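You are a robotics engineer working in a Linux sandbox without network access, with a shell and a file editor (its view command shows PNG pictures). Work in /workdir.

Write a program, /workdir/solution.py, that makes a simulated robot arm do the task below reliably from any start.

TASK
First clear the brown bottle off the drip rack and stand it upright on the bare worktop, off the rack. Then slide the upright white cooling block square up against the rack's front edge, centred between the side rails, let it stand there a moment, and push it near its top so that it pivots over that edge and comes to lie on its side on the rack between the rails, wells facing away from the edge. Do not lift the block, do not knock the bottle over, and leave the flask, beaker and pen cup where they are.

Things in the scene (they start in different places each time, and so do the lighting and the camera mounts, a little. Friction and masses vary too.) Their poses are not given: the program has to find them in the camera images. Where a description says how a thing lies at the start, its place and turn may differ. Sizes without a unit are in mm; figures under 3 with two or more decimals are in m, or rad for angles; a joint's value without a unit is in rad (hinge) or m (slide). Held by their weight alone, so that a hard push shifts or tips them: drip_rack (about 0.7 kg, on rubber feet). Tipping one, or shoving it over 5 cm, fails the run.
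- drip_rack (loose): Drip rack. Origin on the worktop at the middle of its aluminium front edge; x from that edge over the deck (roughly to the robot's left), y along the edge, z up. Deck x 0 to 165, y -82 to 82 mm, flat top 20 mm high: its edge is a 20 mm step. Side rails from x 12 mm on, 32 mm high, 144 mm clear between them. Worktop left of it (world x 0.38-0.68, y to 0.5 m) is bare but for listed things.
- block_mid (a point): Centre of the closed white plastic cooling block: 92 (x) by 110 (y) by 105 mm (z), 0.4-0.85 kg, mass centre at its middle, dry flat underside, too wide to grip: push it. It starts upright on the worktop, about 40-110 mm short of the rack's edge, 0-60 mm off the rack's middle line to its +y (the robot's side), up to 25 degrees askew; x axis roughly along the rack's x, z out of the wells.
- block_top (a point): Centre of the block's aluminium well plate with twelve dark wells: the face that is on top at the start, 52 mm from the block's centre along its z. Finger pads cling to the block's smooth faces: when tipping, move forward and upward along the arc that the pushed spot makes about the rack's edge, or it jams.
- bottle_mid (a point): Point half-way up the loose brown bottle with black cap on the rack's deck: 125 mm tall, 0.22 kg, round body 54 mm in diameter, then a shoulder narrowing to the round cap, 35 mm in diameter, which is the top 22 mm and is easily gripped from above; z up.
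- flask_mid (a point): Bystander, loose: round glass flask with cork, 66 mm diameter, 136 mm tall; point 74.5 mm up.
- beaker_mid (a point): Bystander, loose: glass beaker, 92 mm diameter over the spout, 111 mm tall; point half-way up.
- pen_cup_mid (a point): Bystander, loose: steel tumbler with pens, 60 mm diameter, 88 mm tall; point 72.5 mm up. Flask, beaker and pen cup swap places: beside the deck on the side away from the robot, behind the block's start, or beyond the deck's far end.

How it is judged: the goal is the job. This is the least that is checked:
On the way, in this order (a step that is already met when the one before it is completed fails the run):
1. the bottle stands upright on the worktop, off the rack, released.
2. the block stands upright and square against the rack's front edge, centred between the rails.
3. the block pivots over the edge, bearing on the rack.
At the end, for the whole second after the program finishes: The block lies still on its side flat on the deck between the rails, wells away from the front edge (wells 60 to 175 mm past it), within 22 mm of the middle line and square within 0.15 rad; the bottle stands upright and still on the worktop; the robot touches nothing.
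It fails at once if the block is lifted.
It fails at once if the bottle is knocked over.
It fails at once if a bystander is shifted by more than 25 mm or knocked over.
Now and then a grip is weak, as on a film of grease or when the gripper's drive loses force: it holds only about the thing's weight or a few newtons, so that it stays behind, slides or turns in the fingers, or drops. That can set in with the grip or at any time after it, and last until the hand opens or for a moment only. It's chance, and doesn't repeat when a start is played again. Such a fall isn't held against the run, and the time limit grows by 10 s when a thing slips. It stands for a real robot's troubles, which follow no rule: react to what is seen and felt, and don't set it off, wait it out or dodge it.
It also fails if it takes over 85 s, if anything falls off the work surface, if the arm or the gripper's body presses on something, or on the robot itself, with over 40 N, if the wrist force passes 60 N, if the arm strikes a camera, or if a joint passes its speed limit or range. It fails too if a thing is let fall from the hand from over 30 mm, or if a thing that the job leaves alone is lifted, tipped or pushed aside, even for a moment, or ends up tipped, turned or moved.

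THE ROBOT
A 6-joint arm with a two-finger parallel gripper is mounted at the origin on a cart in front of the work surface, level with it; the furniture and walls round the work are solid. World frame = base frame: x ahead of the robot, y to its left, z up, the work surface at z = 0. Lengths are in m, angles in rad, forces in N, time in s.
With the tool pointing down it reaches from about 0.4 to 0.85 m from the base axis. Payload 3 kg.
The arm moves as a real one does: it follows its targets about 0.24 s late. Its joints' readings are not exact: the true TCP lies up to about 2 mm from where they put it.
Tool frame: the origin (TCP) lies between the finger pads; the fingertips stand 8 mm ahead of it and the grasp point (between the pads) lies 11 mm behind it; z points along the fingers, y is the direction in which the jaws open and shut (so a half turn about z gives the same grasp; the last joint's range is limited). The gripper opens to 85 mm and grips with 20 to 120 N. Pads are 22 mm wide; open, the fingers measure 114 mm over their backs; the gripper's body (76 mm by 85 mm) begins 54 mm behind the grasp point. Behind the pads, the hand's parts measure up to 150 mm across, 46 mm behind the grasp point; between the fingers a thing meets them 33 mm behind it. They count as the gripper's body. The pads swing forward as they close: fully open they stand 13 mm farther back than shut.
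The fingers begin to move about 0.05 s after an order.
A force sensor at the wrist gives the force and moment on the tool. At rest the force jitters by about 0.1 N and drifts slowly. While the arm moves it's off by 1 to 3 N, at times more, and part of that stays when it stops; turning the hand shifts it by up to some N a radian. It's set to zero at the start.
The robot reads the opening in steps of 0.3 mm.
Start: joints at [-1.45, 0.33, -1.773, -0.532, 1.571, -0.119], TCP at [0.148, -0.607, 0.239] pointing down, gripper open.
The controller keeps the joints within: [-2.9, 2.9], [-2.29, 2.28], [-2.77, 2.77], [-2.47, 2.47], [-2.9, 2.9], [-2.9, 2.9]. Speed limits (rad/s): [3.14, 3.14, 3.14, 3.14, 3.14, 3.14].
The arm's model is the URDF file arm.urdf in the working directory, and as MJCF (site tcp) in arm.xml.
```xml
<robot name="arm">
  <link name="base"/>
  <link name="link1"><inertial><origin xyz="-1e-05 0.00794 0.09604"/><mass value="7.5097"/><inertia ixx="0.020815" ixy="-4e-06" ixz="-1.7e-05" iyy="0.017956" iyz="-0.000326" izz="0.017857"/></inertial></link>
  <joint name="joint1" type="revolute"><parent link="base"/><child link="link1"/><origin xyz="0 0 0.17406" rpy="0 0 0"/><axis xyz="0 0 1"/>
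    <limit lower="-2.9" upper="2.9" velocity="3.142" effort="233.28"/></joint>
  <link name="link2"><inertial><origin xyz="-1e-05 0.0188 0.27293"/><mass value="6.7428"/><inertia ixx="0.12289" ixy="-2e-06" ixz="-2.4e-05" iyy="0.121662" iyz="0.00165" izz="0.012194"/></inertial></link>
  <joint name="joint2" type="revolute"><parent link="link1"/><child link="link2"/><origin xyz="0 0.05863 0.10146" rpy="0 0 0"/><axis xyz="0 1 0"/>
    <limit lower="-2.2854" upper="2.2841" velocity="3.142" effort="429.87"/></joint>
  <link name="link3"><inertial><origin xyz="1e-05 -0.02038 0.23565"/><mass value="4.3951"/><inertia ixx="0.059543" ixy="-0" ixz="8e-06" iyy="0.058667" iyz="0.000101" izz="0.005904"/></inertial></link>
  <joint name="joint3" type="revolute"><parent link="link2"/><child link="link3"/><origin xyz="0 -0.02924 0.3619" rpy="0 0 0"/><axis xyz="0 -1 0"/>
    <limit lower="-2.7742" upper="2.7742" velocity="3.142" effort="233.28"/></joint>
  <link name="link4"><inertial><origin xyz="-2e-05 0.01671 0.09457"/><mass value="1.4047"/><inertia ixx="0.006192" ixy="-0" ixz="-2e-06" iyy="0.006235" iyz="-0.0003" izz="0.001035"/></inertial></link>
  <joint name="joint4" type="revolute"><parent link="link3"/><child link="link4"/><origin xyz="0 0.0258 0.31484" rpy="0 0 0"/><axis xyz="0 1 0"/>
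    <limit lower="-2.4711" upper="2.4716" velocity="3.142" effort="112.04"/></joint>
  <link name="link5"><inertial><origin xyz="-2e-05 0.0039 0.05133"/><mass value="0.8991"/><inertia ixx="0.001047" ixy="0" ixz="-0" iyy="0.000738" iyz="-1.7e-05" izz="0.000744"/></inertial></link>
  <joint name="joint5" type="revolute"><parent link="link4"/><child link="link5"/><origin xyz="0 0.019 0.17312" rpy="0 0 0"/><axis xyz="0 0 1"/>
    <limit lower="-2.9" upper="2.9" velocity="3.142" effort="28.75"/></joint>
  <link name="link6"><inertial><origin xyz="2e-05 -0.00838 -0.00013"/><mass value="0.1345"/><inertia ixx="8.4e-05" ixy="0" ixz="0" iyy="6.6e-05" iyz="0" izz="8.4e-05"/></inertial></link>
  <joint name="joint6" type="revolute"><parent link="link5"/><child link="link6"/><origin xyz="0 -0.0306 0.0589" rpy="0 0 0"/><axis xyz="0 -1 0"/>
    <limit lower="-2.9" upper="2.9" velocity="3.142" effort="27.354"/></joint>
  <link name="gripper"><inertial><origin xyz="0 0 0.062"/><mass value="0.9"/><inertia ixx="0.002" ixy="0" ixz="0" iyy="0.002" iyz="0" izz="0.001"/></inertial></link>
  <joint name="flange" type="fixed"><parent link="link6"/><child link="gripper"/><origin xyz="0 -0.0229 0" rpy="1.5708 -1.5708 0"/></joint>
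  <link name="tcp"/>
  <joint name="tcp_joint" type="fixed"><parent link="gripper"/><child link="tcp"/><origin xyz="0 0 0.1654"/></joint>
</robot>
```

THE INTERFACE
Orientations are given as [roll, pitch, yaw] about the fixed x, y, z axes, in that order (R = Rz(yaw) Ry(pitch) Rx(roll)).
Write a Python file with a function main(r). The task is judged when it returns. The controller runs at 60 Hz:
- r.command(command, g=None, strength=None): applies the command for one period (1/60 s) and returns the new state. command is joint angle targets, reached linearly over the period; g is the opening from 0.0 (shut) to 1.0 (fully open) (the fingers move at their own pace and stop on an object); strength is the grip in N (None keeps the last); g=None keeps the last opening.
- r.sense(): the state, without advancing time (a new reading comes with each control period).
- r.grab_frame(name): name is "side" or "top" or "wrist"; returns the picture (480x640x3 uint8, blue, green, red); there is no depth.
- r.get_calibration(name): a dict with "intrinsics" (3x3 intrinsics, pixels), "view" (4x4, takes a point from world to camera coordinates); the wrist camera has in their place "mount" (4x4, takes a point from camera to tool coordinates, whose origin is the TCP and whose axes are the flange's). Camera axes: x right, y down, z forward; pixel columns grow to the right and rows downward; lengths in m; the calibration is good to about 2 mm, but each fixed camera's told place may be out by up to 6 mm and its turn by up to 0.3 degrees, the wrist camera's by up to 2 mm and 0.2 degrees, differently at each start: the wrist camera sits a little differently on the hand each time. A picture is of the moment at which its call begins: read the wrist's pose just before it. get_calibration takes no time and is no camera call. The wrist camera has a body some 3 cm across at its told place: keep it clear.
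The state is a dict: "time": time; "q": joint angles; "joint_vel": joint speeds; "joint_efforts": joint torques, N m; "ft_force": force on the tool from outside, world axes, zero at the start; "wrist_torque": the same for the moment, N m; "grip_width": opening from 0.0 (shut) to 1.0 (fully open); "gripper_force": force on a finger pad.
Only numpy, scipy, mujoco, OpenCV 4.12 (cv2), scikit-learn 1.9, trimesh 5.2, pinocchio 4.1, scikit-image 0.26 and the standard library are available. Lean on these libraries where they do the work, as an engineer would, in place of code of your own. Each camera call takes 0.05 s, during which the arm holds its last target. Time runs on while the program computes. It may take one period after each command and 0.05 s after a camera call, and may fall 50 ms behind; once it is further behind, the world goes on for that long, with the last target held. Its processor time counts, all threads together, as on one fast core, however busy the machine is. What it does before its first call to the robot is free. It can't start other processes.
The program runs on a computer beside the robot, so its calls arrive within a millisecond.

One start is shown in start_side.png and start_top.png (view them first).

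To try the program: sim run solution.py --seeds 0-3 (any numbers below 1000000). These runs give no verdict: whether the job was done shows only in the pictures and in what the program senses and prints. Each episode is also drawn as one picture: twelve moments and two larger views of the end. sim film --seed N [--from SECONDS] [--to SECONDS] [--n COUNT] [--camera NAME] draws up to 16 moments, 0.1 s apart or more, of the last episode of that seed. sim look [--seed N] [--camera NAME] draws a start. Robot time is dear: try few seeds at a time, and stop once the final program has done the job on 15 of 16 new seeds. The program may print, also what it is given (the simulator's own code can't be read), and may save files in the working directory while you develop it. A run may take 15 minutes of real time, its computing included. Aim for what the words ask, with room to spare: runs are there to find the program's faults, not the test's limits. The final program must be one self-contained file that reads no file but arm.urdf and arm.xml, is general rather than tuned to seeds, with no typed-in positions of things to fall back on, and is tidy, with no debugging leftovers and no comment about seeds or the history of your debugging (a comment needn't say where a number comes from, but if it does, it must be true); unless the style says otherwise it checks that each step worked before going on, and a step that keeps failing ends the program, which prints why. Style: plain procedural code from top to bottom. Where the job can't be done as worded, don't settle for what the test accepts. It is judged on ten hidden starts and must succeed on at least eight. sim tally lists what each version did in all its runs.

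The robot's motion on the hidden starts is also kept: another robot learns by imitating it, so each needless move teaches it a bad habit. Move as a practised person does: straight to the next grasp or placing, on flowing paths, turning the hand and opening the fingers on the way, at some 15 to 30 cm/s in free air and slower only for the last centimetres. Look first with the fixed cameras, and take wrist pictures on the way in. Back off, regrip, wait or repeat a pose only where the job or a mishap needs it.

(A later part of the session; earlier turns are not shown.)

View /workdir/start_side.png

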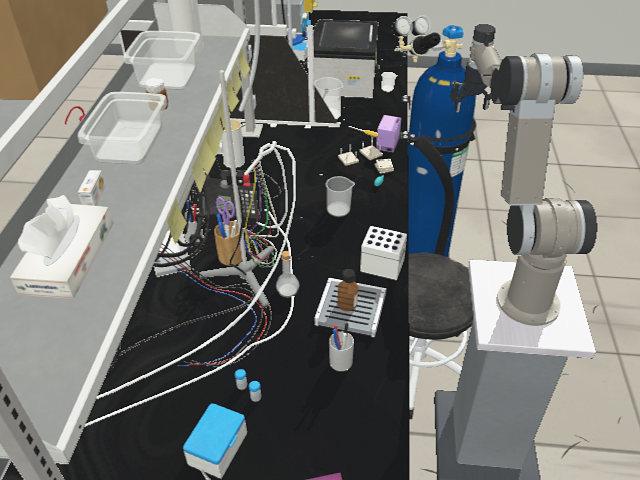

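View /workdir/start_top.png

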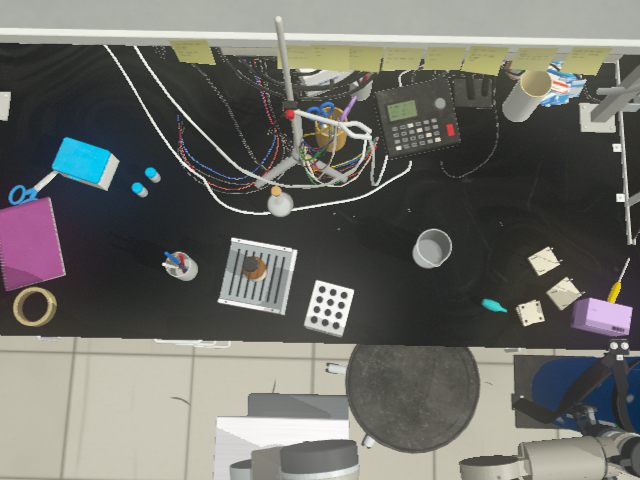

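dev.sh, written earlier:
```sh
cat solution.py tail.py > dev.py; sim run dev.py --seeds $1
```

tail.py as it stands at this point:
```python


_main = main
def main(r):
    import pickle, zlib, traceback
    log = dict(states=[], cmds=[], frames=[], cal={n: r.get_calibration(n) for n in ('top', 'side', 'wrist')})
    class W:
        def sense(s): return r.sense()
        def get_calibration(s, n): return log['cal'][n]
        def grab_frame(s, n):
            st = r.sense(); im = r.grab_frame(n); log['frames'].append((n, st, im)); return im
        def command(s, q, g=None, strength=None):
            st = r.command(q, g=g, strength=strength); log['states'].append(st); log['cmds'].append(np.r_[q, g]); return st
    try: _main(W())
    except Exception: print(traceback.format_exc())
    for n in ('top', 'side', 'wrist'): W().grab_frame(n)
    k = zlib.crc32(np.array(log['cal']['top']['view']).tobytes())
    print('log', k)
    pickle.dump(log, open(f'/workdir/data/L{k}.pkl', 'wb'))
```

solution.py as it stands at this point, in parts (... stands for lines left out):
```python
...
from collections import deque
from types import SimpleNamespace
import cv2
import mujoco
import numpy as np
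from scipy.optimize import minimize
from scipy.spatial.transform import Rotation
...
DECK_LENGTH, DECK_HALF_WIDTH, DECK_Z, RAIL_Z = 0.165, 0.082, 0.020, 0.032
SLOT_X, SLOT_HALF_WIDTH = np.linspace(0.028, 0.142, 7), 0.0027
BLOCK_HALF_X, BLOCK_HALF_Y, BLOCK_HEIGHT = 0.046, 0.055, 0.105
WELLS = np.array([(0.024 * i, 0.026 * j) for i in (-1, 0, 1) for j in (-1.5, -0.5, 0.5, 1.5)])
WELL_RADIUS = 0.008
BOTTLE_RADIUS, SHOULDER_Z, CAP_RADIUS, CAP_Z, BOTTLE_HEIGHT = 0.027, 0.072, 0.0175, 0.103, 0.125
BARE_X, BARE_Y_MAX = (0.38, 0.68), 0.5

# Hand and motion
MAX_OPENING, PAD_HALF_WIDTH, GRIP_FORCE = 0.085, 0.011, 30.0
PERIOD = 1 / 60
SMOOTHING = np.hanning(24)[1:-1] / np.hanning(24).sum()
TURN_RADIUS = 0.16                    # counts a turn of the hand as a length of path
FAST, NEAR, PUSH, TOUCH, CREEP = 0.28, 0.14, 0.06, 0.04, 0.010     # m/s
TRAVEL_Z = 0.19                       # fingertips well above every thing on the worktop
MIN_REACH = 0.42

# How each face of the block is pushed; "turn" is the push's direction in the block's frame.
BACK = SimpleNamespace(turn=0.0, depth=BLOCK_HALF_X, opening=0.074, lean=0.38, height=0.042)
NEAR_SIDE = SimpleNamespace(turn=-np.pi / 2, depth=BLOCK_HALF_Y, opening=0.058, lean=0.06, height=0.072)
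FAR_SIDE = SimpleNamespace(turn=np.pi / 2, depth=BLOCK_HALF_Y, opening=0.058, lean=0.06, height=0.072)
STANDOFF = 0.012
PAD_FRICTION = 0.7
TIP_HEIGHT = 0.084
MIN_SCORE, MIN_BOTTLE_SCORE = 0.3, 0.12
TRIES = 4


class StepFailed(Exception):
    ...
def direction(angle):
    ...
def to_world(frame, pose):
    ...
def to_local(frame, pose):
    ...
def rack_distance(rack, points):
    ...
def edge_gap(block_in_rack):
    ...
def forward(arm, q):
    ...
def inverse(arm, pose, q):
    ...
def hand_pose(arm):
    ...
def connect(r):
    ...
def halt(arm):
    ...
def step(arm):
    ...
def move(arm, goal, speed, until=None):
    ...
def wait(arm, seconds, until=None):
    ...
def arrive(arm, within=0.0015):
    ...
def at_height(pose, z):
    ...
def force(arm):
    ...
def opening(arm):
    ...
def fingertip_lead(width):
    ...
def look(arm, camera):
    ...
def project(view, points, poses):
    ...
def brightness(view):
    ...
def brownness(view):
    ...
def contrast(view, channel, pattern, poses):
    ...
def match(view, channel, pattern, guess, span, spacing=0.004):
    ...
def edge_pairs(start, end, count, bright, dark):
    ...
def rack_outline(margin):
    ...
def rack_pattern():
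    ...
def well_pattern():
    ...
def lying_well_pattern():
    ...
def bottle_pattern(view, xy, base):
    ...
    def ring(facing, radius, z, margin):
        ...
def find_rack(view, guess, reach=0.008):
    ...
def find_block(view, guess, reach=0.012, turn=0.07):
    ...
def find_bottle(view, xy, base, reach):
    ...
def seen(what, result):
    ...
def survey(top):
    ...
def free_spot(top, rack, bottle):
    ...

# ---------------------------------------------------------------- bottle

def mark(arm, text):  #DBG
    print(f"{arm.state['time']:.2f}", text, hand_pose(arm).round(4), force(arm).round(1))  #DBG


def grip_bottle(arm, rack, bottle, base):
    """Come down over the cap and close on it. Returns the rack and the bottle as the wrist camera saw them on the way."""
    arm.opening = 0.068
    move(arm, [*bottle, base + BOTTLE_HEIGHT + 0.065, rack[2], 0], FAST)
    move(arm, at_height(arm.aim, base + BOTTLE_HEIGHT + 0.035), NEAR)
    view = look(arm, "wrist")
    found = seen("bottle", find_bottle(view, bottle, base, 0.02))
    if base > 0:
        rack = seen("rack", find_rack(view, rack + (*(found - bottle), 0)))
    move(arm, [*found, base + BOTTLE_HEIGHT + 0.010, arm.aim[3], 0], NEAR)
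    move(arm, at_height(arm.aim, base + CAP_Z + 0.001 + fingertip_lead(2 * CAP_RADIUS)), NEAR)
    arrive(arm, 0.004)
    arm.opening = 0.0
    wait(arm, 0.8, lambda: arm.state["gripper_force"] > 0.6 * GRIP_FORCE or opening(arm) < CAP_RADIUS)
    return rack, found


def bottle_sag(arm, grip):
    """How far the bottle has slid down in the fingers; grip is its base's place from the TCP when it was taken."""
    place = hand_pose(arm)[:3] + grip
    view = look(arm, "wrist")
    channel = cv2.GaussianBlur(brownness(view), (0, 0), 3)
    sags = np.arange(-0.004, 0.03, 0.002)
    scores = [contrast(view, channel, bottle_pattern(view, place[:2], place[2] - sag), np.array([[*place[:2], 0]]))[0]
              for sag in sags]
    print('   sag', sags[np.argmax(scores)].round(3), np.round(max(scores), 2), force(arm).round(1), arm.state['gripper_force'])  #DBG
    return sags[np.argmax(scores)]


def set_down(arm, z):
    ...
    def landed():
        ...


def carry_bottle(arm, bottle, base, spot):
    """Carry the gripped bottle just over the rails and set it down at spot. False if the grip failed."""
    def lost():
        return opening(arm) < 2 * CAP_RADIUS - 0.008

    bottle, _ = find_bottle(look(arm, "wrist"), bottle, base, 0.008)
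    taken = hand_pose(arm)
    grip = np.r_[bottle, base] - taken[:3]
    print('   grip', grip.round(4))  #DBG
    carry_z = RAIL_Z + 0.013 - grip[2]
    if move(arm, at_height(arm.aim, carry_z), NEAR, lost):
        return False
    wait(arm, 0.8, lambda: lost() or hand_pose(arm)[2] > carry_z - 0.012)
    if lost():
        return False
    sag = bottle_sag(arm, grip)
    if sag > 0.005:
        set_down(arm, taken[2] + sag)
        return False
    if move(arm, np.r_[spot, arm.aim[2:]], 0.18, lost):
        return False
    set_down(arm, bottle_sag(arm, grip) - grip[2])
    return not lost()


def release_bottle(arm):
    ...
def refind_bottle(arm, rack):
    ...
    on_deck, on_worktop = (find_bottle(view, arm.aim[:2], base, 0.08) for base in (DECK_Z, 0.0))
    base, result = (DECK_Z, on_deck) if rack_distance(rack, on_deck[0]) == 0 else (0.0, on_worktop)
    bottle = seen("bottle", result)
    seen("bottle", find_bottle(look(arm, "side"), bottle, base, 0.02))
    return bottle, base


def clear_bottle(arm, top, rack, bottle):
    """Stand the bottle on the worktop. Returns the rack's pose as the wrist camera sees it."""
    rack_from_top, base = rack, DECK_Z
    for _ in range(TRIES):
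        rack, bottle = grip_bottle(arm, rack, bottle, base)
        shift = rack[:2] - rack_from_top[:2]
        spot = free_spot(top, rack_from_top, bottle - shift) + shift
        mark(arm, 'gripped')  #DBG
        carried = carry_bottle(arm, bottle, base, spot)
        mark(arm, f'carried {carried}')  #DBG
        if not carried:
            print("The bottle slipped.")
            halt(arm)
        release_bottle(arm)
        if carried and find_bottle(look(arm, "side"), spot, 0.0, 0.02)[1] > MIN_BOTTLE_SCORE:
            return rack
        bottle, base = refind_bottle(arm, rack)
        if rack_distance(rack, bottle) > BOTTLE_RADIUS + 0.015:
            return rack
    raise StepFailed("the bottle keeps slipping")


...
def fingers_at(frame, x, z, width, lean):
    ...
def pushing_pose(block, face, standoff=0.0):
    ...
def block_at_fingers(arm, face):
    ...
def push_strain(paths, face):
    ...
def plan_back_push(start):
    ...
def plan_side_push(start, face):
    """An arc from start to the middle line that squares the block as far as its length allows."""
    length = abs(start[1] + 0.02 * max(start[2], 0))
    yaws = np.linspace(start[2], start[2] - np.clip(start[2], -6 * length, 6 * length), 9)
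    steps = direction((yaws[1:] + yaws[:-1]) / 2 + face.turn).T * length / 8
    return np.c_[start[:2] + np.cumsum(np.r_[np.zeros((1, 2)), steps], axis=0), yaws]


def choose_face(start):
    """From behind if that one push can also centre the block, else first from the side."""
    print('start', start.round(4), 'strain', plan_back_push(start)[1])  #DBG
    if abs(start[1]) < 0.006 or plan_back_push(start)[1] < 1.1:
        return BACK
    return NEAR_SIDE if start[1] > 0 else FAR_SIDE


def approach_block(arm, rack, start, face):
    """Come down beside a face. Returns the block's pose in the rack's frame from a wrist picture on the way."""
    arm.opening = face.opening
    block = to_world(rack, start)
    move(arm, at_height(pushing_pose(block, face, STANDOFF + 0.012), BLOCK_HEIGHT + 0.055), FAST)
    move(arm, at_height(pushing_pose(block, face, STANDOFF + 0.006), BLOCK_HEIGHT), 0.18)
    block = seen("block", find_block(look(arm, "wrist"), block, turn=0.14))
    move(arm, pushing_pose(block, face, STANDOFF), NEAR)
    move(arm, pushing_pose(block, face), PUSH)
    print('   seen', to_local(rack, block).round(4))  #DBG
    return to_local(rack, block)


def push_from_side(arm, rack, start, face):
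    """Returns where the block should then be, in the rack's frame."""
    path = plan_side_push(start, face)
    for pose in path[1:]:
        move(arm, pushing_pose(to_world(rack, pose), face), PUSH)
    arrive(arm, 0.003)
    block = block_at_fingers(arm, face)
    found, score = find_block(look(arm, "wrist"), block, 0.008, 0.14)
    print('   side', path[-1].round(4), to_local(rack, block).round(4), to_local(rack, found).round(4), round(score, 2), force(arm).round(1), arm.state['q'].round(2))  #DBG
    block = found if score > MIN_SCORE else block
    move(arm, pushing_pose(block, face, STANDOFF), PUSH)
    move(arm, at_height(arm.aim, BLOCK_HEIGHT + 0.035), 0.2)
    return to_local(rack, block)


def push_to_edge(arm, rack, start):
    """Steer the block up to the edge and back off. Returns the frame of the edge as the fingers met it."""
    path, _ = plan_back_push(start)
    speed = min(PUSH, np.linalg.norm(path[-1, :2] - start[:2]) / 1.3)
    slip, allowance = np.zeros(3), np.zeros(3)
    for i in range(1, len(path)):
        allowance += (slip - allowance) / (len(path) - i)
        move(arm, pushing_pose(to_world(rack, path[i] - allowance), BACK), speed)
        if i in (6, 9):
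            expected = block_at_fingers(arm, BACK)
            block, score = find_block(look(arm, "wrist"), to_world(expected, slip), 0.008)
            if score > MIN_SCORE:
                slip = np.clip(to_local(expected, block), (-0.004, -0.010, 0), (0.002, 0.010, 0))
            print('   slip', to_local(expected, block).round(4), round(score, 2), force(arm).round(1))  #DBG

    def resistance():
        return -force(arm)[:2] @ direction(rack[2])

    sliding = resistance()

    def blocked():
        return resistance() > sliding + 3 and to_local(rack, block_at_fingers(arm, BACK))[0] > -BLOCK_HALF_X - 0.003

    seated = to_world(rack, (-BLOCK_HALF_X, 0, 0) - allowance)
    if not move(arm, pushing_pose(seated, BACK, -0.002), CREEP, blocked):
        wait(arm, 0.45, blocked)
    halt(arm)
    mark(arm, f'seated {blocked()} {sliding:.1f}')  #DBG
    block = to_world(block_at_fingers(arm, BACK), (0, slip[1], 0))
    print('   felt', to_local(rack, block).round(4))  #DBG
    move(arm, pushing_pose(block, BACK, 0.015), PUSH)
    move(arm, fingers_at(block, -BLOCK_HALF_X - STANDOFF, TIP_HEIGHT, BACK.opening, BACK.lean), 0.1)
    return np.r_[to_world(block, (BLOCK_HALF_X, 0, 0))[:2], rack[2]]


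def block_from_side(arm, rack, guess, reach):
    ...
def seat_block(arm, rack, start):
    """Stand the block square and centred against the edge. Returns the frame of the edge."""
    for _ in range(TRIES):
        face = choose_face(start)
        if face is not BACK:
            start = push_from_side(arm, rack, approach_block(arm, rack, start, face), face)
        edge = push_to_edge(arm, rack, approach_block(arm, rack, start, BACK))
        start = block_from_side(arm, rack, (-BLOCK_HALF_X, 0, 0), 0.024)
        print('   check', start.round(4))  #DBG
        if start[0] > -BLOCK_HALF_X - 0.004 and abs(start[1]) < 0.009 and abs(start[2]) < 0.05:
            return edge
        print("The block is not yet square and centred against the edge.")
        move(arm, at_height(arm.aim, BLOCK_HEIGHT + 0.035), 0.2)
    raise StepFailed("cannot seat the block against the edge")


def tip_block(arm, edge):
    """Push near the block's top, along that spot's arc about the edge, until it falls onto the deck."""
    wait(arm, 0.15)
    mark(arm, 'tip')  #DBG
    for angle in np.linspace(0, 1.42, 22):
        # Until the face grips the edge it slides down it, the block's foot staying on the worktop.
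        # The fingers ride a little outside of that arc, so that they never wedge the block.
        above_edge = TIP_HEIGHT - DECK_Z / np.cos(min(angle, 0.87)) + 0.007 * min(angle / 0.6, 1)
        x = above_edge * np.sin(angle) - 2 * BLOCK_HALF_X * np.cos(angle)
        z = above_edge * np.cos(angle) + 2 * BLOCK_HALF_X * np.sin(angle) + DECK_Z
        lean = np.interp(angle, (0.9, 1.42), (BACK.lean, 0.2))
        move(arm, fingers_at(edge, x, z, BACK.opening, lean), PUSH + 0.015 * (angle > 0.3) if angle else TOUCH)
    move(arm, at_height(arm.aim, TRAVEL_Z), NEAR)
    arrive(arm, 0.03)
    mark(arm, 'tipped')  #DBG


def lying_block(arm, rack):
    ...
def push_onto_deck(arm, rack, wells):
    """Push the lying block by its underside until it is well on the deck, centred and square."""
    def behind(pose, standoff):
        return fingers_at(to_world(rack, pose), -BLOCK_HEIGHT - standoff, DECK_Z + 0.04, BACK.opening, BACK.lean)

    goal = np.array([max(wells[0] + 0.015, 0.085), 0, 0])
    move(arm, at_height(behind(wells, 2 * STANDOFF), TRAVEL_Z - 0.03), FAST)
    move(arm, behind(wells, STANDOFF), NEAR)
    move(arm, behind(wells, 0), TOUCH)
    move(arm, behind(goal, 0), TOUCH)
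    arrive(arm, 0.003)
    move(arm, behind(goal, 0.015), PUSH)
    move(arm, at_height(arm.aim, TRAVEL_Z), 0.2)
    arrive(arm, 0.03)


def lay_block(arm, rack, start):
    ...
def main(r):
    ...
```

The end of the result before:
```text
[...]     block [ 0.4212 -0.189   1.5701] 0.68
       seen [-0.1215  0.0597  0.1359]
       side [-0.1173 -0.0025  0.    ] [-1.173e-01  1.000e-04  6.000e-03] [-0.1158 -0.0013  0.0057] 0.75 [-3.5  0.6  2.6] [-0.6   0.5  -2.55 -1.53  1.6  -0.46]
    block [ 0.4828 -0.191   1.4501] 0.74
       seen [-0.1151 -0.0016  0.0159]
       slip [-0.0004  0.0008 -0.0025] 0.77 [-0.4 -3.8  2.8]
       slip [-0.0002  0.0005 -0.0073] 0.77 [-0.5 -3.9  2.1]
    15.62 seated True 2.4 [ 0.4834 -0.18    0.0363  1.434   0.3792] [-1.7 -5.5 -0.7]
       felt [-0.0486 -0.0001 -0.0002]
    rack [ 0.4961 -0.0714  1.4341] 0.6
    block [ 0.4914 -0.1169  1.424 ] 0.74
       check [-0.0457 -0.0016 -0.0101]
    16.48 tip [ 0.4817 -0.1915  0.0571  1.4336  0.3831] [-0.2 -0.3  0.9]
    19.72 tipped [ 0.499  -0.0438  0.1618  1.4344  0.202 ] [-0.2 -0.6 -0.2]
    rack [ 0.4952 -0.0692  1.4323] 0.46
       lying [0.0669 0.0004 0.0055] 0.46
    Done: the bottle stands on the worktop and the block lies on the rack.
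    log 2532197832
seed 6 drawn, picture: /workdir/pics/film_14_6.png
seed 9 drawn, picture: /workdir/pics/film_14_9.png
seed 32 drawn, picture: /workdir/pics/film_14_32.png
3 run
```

```bash
cd /workdir; python plot.py 2532197832
```

View /workdir/pics/film_14_32.png

View /workdir/p.png

View /workdir/f.png

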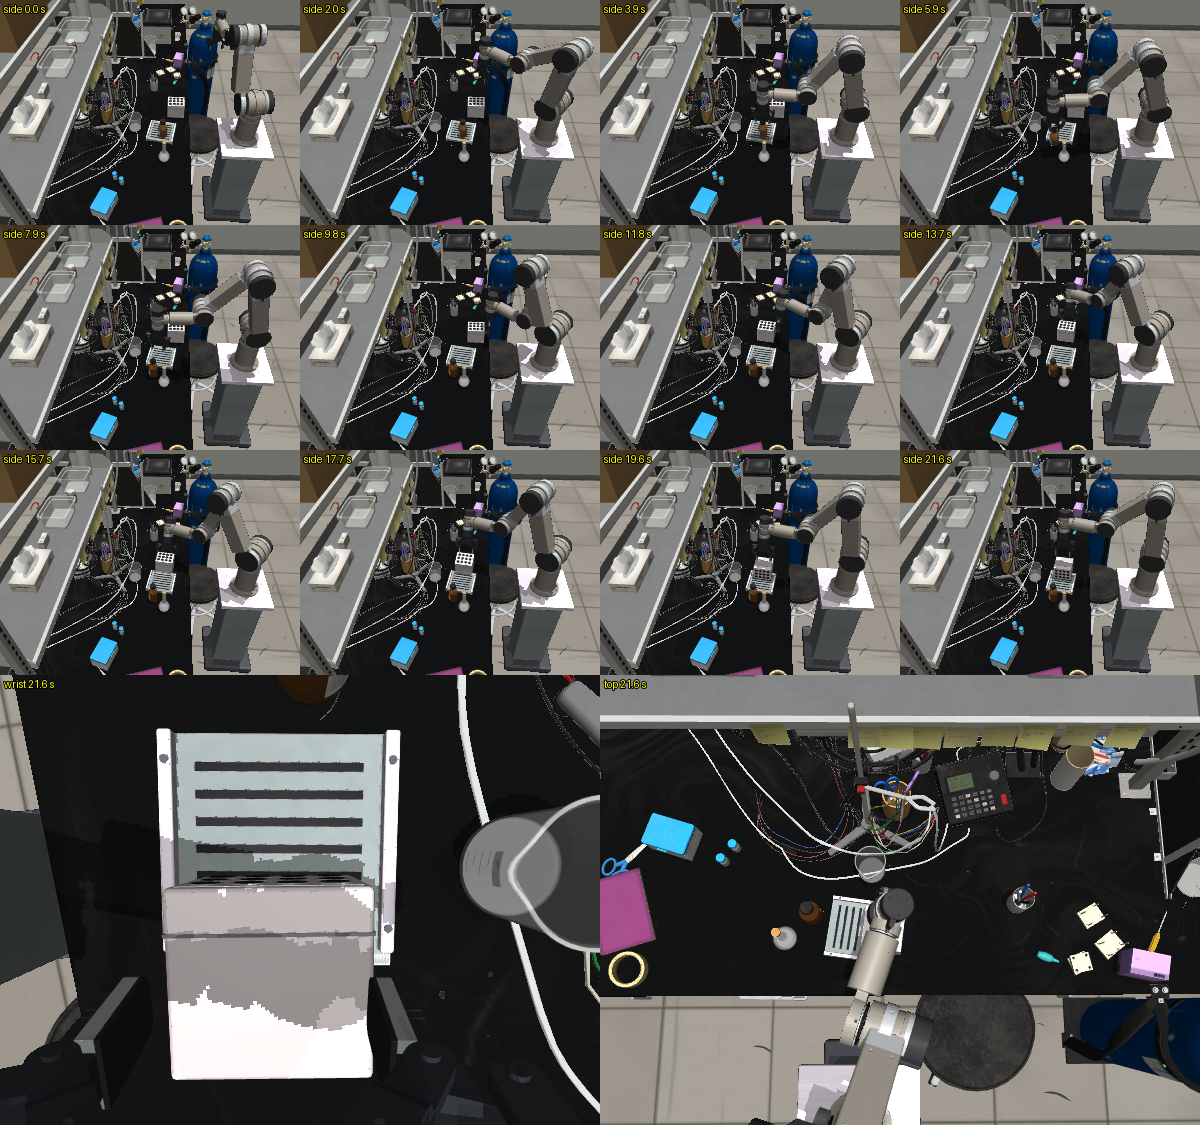

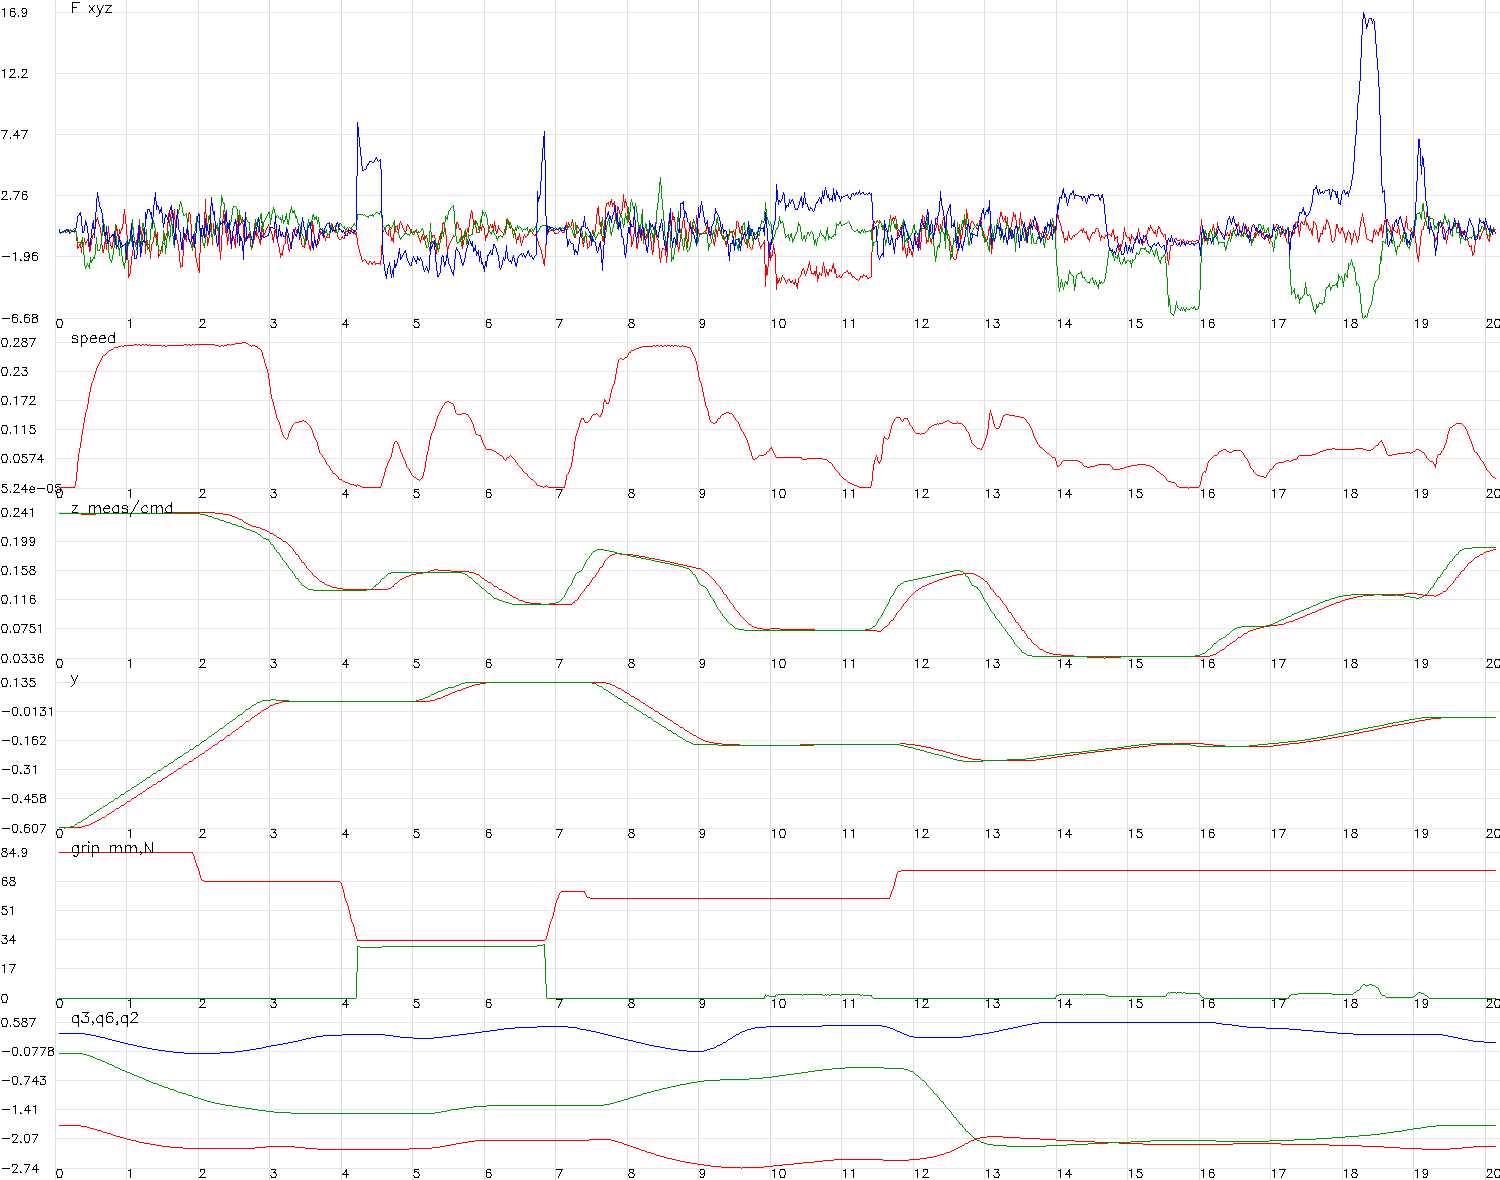

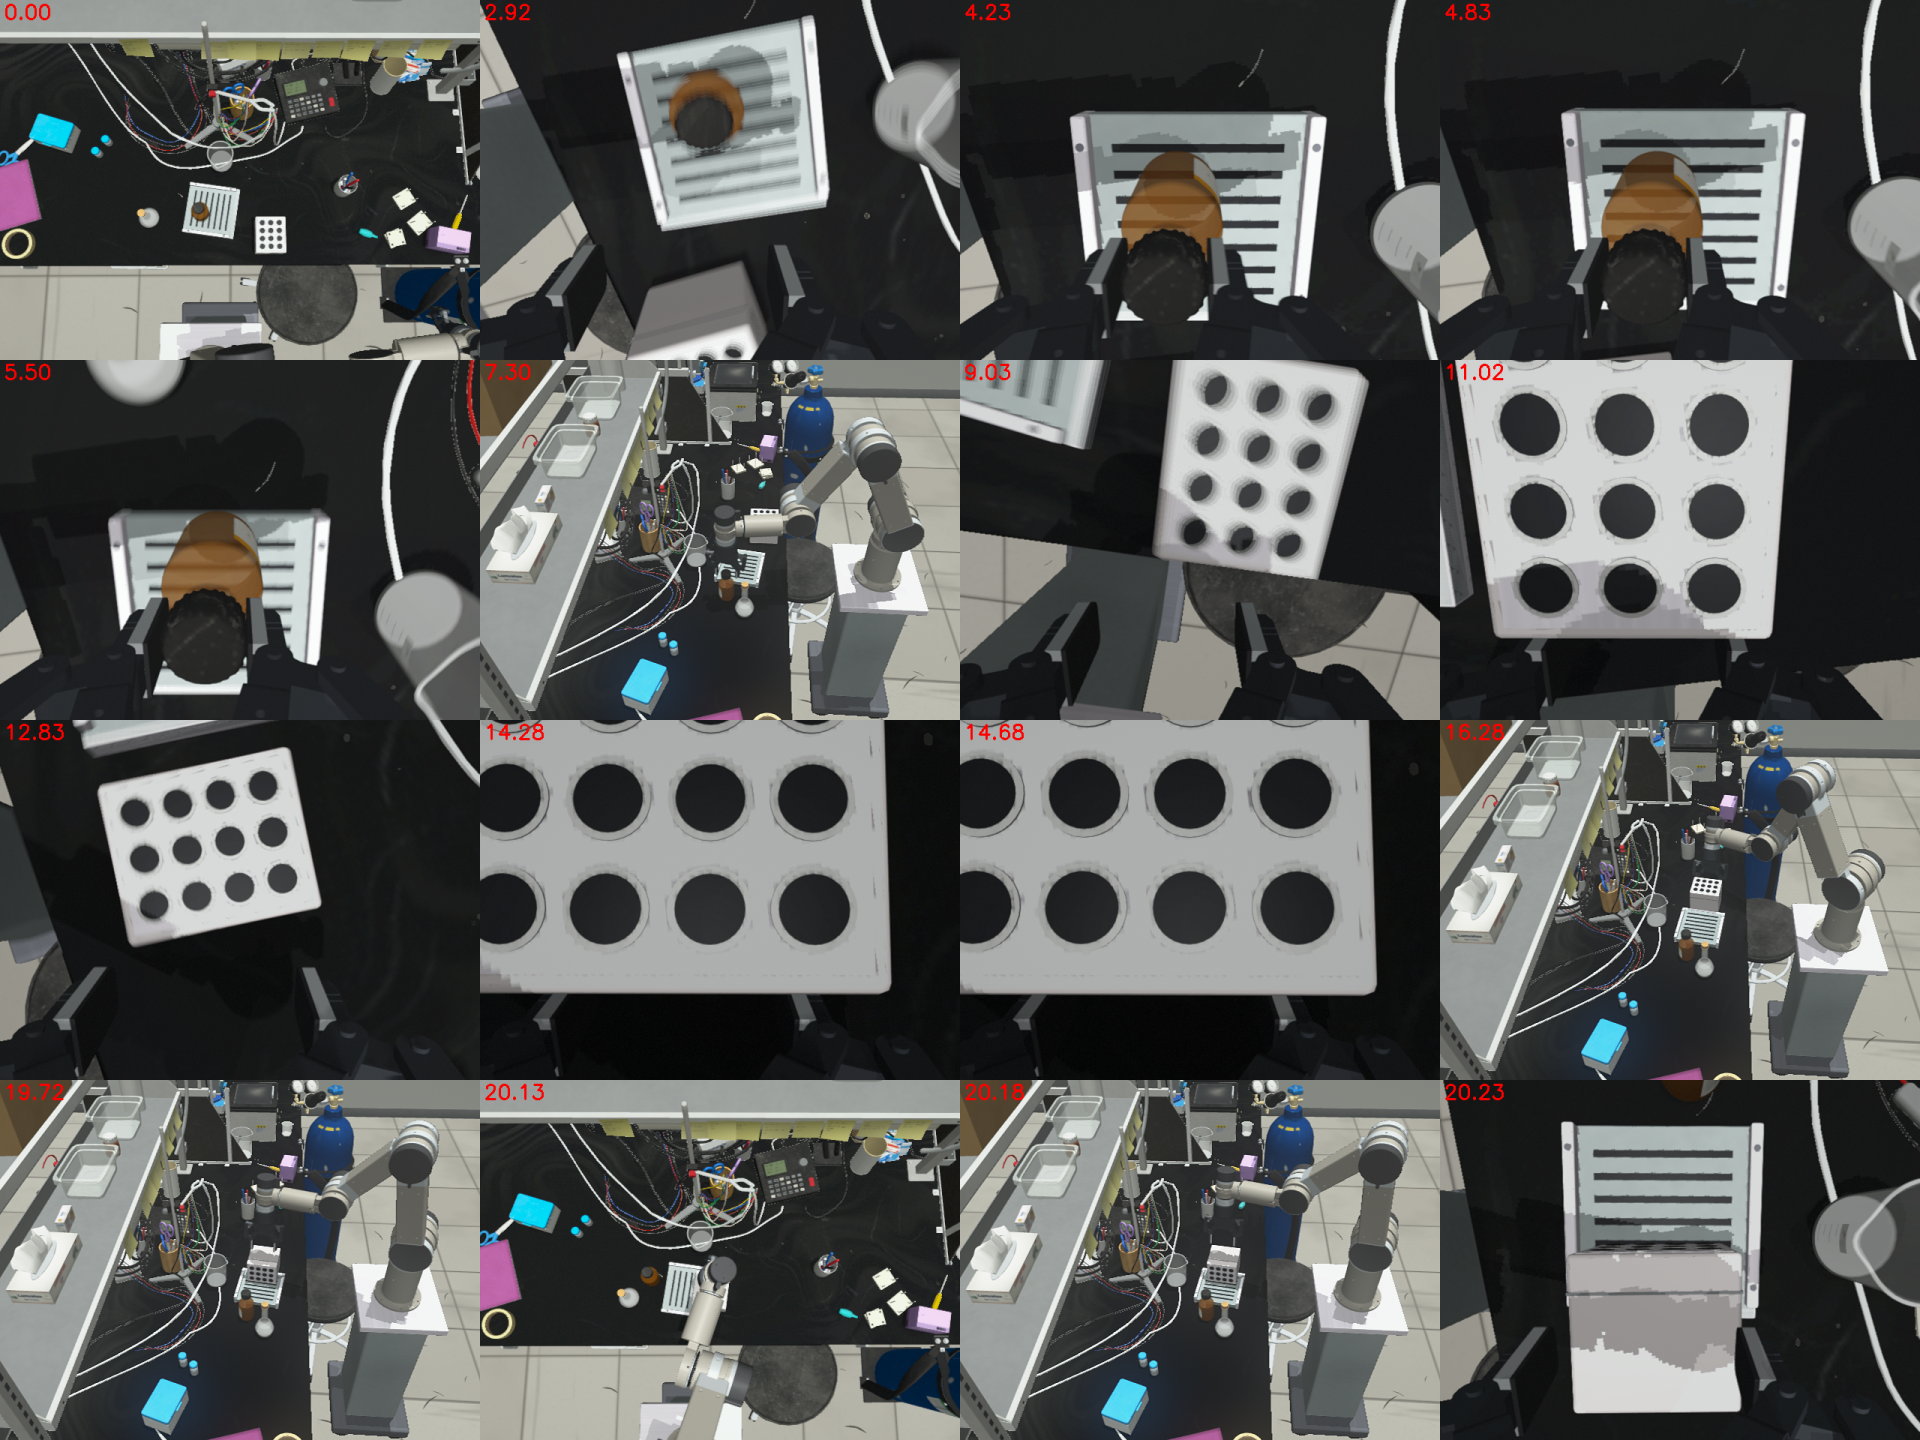

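```bash
cd /workdir; python - <<'E'
s=open('solution.py').read()
def rep(a,b):
    global s
    assert s.count(a)==1,a
    s=s.replace(a,b)
rep(s[s.index("# How each face"):s.index("STANDOFF = ")],'''# How the block's back face is pushed; "turn" is the push's direction in the block's frame.
BACK = SimpleNamespace(turn=0.0, depth=BLOCK_HALF_X, opening=0.074, lean=0.38, height=0.042)
''')
rep(s[s.index("def choose_face"):s.index("def approach_block")],'''def choose_face(rack, start):
    """The back face if one push from behind can also centre the block, else the side to push first."""
    print('start', start.round(4), 'strain', plan_back_push(start)[1])  #DBG
    if abs(start[1]) < 0.006 or plan_back_push(start)[1] < 0.95:
        return BACK
    side = np.sign(start[1])
    # Close to the base the elbow runs out of bend, so there the hand leans out over the block
    # and the pads bear on its top edge.
    reach = np.linalg.norm(to_world(to_world(rack, start), (0, side * (BLOCK_HALF_Y + 0.03), 0))[:2])
    lean, height = np.clip((reach - MIN_REACH) / 0.2, -0.35, 0.06), 0.085
    depth = BLOCK_HALF_Y + (BLOCK_HEIGHT - height) * np.tan(max(-lean, 0))
    return SimpleNamespace(turn=-side * np.pi / 2, depth=depth, opening=0.058, lean=lean, height=height)


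''')
rep("choose_face(start)\n        if","choose_face(rack, start)\n        if")
rep(s[s.index("    arrive(arm, 0.003)\n    block = block_at"):s.index("def push_to_edge")],'''    arrive(arm, 0.008)
    mark(arm, f'side {path[-1].round(4)}')  #DBG
    move(arm, pushing_pose(to_world(rack, path[-1]), face, STANDOFF), PUSH)
    move(arm, at_height(arm.aim, BLOCK_HEIGHT + 0.035), 0.2)
    return path[-1]


''')
rep(s[s.index("    for angle in np.linspace(0, 1.42"):s.index("    move(arm, at_height(arm.aim, TRAVEL_Z), NEAR)\n    arrive(arm, 0.03)")],'''    for angle in np.linspace(0, 1.42, 22):
        # The fingers drift a little up the face, outside of the true arc, so as not to wedge the block.
        above_edge = TIP_HEIGHT - DECK_Z + 0.003 * min(angle / 0.5, 1)
        x = above_edge * np.sin(angle) - 2 * BLOCK_HALF_X * np.cos(angle)
        z = above_edge * np.cos(angle) + 2 * BLOCK_HALF_X * np.sin(angle) + DECK_Z
        lean = min(BACK.lean, np.pi / 2 + 0.05 - angle)
        move(arm, fingers_at(edge, x, z, BACK.opening, lean), TIP if angle else TOUCH)
''')
rep("FAST, NEAR, PUSH, TOUCH, CREEP = 0.28, 0.14, 0.06, 0.04, 0.010","FAST, NEAR, TIP, PUSH, TOUCH, CREEP = 0.28, 0.14, 0.07, 0.06, 0.04, 0.01")
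rep(s[s.index("def grip_bottle"):s.index("def bottle_sag")],'''def grip_bottle(arm, bottle, base, heading):
    """Come down over the cap, corrected by a wrist picture on the way, and close on it. Returns its place."""
    arm.opening = 0.068
    move(arm, [*bottle, base + BOTTLE_HEIGHT + 0.065, heading, 0], FAST)
    move(arm, at_height(arm.aim, base + BOTTLE_HEIGHT + 0.025), NEAR)
    bottle = seen("bottle", find_bottle(look(arm, "wrist"), bottle, base, 0.02))
    move(arm, [*bottle, base + BOTTLE_HEIGHT + 0.005, heading, 0], NEAR)
    move(arm, at_height(arm.aim, base + CAP_Z + 0.001 + fingertip_lead(2 * CAP_RADIUS)), NEAR)
    arrive(arm, 0.004)
    arm.opening = 0.0
    wait(arm, 0.8, lambda: arm.state["gripper_force"] > 0.6 * GRIP_FORCE or opening(arm) < CAP_RADIUS)
    return bottle


''')
rep('''    bottle, _ = find_bottle(look(arm, "wrist"), bottle, base, 0.008)
''','')
rep(s[s.index("def clear_bottle"):s.index("        mark(arm, 'gripped')")],'''def clear_bottle(arm, top, rack, bottle):
    """Stand the bottle on the worktop. Returns the rack's pose as the wrist camera sees it."""
    rack_from_top, base = rack, DECK_Z
    spot = free_spot(top, rack, bottle)
    for attempt in range(TRIES):
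        guess = bottle
        bottle = grip_bottle(arm, bottle, base, rack[2])
        view = look(arm, "wrist")
        bottle = seen("bottle", find_bottle(view, bottle, base, 0.008))
        if attempt == 0:
            rack = seen("rack", find_rack(view, rack + (*(bottle - guess), 0), 0.006))
        shift = rack[:2] - rack_from_top[:2]
        spot = free_spot(top, rack_from_top, bottle - shift) + shift
''')
rep("    spot = free_spot(top, rack, bottle)\n","")
open('solution.py','w').write(s)
E
sed -i "s/    print('log', k)/    Q = np.array([s['q'] for s in log['states']]); F = np.array([s['ft_force'] for s in log['states']]); print('log', k, 'qmin', Q.min(0).round(2), 'Fpeak', np.linalg.norm(F, axis=1).max().round(1), 'at', round(log['states'][np.linalg.norm(F, axis=1).argmax()]['time'], 2))/" tail.py
sh dev.sh 32,49,7,4
```

```text
seed 32: ran (21.75 s)
  peaks (forces smoothed over 0.04 s; joint_speed as a share of its limit): {'wrist_N': 14.08, 'joint_speed': 0.62}
  printed:
    rack [ 0.4955 -0.0697  1.428 ] 0.72
    block [ 0.4217 -0.1757  1.5758] 0.71
    bottle [0.4989 0.0444] 0.4
    bottle [0.4978 0.0349] 0.3
    bottle [0.4971 0.0334] 0.25
    rack [ 0.4956 -0.0802  1.4281] 0.51
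    spot [0.548      0.14226066] 0.037787594
    4.23 gripped [4.9810e-01 3.5100e-02 1.3040e-01 1.4283e+00 1.0000e-04] [0.  0.5 1.4]
       grip [-0.001  -0.0017 -0.1104]
       sag 0.0 0.25 [ 0.4 -0.2 -2.1] 30.072223629103974
       sag 0.0 0.26 [ 0.   0.4 -2.1] 30.079413356725127
    6.78 carried True [5.488e-01 1.319e-01 1.102e-01 1.428e+00 4.000e-04] [-0.6 -0.3  2.1]
    start [-0.1154  0.058   0.1478] strain 1.8349870228127003
    block [ 0.4212 -0.1887  1.5746] 0.68
       seen [-0.118   0.0582  0.1465]
    10.73 side [-0.1136 -0.0027  0.    ] [ 0.4064 -0.1836  0.0889 -0.125  -0.1748] [-4.5 -0.1  5.1]
    block [ 0.4805 -0.1909  1.4431] 0.74
       seen [-0.1118 -0.0009  0.015 ]
       slip [-0.0004  0.001  -0.0025] 0.77 [-0.6 -4.1  2.8]
       slip [-0.0003  0.0008 -0.0063] 0.77 [-0.5 -3.8  2.9]
    15.47 seated True 2.1 [ 0.4822 -0.1803  0.0364  1.4281  0.3792] [-0.4 -5.4 -0.5]
       felt [-0.0455 -0.0002 -0.    ]
    rack [ 0.4955 -0.0721  1.4308] 0.59
    block [ 0.4901 -0.1173  1.4214] 0.74
       check [-0.0455 -0.001  -0.0093]
    16.33 tip [ 0.4801 -0.1918  0.0571  1.4277  0.3826] [ 0.  -0.6  0.1]
    19.88 tipped [ 0.4996 -0.0369  0.1619  1.4284  0.2052] [-1.5 -0.5 -0.6]
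    rack [ 0.4945 -0.0698  1.4227] 0.45
       lying [0.0669 0.0006 0.0136] 0.45
    Done: the bottle stands on the worktop and the block lies on the rack.
    log 2532197832 qmin [-1.45 -0.13 -2.55 -1.05  1.47 -2.23] Fpeak 15.3 at 19.23
seed 49: ran (18.92 s)
  peaks (forces smoothed over 0.04 s; joint_speed as a share of its limit): {'wrist_N': 12.66, 'joint_speed': 0.31}
  printed:
    rack [0.4432 0.033  1.5896] 0.63
    block [ 0.445  -0.0837  2.0167] 0.7
    bottle [0.4509 0.1043] 0.24
    bottle [0.4492 0.1067] 0.27
    bottle [0.4504 0.1055] 0.18
    rack [0.4434 0.035  1.5969] 0.55
    spot [0.492      0.25300735] 0.037787594
    4.42 gripped [4.4950e-01 1.0660e-01 1.3040e-01 1.5898e+00 1.0000e-04] [0.2 0.2 1.7]
       grip [ 0.0009 -0.0011 -0.1104]
       sag 0.0 0.19 [ 0.1  0.4 -2. ] 30.07173702819273
       sag 0.002 0.21 [ 0.9  0.3 -4. ] 30.076224072254263
    7.27 carried True [4.9250e-01 2.5510e-01 1.1160e-01 1.5896e+00 2.0000e-04] [ 0.1  0.1 -2.2]
    start [-1.167e-01  4.000e-04  4.270e-01] strain 0.9991257506391505
    block [ 0.4434 -0.0828  2.0283] 0.53
       seen [-0.1177  0.0031  0.4314]
       slip [ 0.0005 -0.0019 -0.0053] 0.69 [ 2.9 -9.1  8. ]
       slip [ 0.0004 -0.0019 -0.0011] 0.68 [ 1.6 -9.3  7.8]
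    12.62 seated True 2.5 [ 0.4442 -0.067   0.0362  1.5974  0.379 ] [-1.2 -5.7 -1.4]
       felt [-0.0464  0.      0.0005]
    rack [0.4437 0.0395 1.5947] 0.52
    block [ 0.4438 -0.0058  1.5914] 0.73
       check [-0.0453  0.001  -0.0033]
    13.48 tip [ 0.4458 -0.0772  0.0553  1.5976  0.385 ] [-0.1  0.  -0.1]
    17.02 tipped [0.4401 0.0776 0.1601 1.597  0.2069] [ 0.5  0.7 -0.3]
    rack [0.4436 0.0395 1.5941] 0.35
       lying [0.0754 0.0049 0.0223] 0.38
    Done: the bottle stands on the worktop and the block lies on the rack.
    log 1056944127 qmin [-1.45 -0.2  -2.5  -1.19  1.57 -2.59] Fpeak 13.7 at 11.07
seed 7: ran (26.23 s)
  peaks (forces smoothed over 0.04 s; joint_speed as a share of its limit): {'wrist_N': 15.89, 'joint_speed': 0.64}
  printed:
    rack [5.3240e-01 5.0000e-04 1.3793e+00] 0.69
    block [ 0.454  -0.1249  1.6517] 0.71
    bottle [0.5553 0.1062] 0.39
    bottle [0.5518 0.1052] 0.38
    bottle [0.552  0.1044] 0.28
    rack [5.3100e-01 2.0000e-04 1.3789e+00] 0.51
    spot [0.504      0.22849742] 0.03851319
    4.50 gripped [5.5210e-01 1.0510e-01 1.3040e-01 1.3791e+00 3.0000e-04] [ 0.1 -0.1  1.7]
       grip [-1.000e-04 -7.000e-04 -1.104e-01]
       sag 0.0 0.31 [-0.6  0.5 -1.9] 30.047115999623202
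       sag 0.0 0.3 [-1.3 -0.8 -1.4] 30.048314407467842
    7.17 carried True [5.0290e-01 2.2830e-01 1.1010e-01 1.3793e+00 6.0000e-04] [-1.6 -0.2  3. ]
    start [-0.138   0.0531  0.2724] strain 1.5483637391850842
    block [ 0.4534 -0.1247  1.6574] 0.71
       seen [-0.1374  0.0524  0.2785]
    11.13 side [-0.1294 -0.0048  0.    ] [ 0.4362 -0.117   0.0894 -0.1575 -0.1425] [-6.5  2.7  3.3]
    block [ 0.5085 -0.1288  1.3863] 0.72
       seen [-0.1309 -0.0025  0.0074]
       slip [-0.0004  0.0015  0.001 ] 0.66 [ -2.7 -10.    8.6]
       slip [-0.0004  0.0016  0.001 ] 0.66 [ -2.5 -10.2   8. ]
    16.03 seated False 10.7 [ 0.5145 -0.1002  0.0376  1.3775  0.375 ] [ -2.6 -10.1   8.8]
       felt [-0.0462 -0.0015 -0.0014]
    rack [0.5317 0.0015 1.3779] 0.61
    block [ 0.5265 -0.0456  1.3639] 0.74
       check [-0.0473 -0.0039 -0.014 ]
    16.90 tip [ 0.51   -0.1116  0.056   1.3779  0.3801] [-0.2 -0.6 -0.3]
    20.43 tipped [0.5391 0.0423 0.1605 1.3794 0.2071] [-0.5  0.9 -0.4]
    rack [0.5358 0.0203 1.3806] 0.34
       lying [ 0.0566  0.0008 -0.0002] 0.4
    rack [0.5314 0.0017 1.3772] 0.42
       lying [ 0.0846 -0.0018 -0.0034] 0.39
    Done: the bottle stands on the worktop and the block lies on the rack.
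    log 3246397587 qmin [-1.45 -0.13 -2.56 -1.24  1.5  -2.06] Fpeak 18.8 at 19.78
seed 4: ran (18.7 s)
  peaks (forces smoothed over 0.04 s; joint_speed as a share of its limit): {'wrist_N': 10.8, 'joint_speed': 0.29}
  printed:
    rack [0.4688 0.0083 1.2893] 0.72
    block [ 0.4147 -0.0996  1.0135] 0.71
    bottle [0.4725 0.07  ] 0.37
    bottle [0.4777 0.069 ] 0.32
    bottle [0.4783 0.0694] 0.21
    rack [0.476  0.0087 1.3002] 0.69
    spot [0.548      0.21229876] 0.039337993
    4.27 gripped [4.780e-01 6.890e-02 1.304e-01 1.289e+00 3.000e-04] [0.7 0.2 2.1]
       grip [ 0.0003  0.0004 -0.1104]
       sag 0.002 0.23 [ 1.2  0.6 -1. ] 30.061118697049096
       sag 0.002 0.24 [ 0.9 -0.3 -1.1] 30.066739781177603
    7.15 carried True [5.5550e-01 2.1280e-01 1.1170e-01 1.2893e+00 4.0000e-04] [ 0.8  0.1 -2.1]
    start [-0.1186  0.022  -0.2758] strain 0.1629768999168377
    block [ 0.4217 -0.0999  1.0181] 0.68
       seen [-0.1192  0.0233 -0.2821]
       slip [0. 0. 0.] 0.69 [-3.4 -5.   4.9]
       slip [ 0.0001  0.0003 -0.0035] 0.7 [-3.7 -5.5  4.7]
    12.45 seated True 5.4 [ 0.4471 -0.0881  0.0336  1.2954  0.3837] [-1.8 -8.3  0.7]
       felt [-0.0455  0.002  -0.0048]
    rack [0.4755 0.0123 1.2971] 0.6
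    block [ 0.4633 -0.0311  1.2894] 0.73
       check [-0.0451 -0.     -0.0077]
    13.32 tip [ 0.4442 -0.0992  0.0566  1.2959  0.3837] [0.6 1.  0.3]
    16.83 tipped [0.4868 0.0511 0.1601 1.3009 0.2072] [0.5 0.4 0.7]
    rack [0.4762 0.0128 1.3033] 0.4
       lying [ 0.0724  0.0013 -0.0088] 0.45
    Done: the bottle stands on the worktop and the block lies on the rack.
    log 67251840 qmin [-1.45 -0.25 -2.64 -1.59  1.57 -1.88] Fpeak 11.2 at 16.23
seed 4 drawn, picture: /workdir/pics/film_18_4.png
seed 7 drawn, picture: /workdir/pics/film_18_7.png
seed 32 drawn, picture: /workdir/pics/film_18_32.png
seed 49 drawn, picture: /workdir/pics/film_18_49.png
4 run
```

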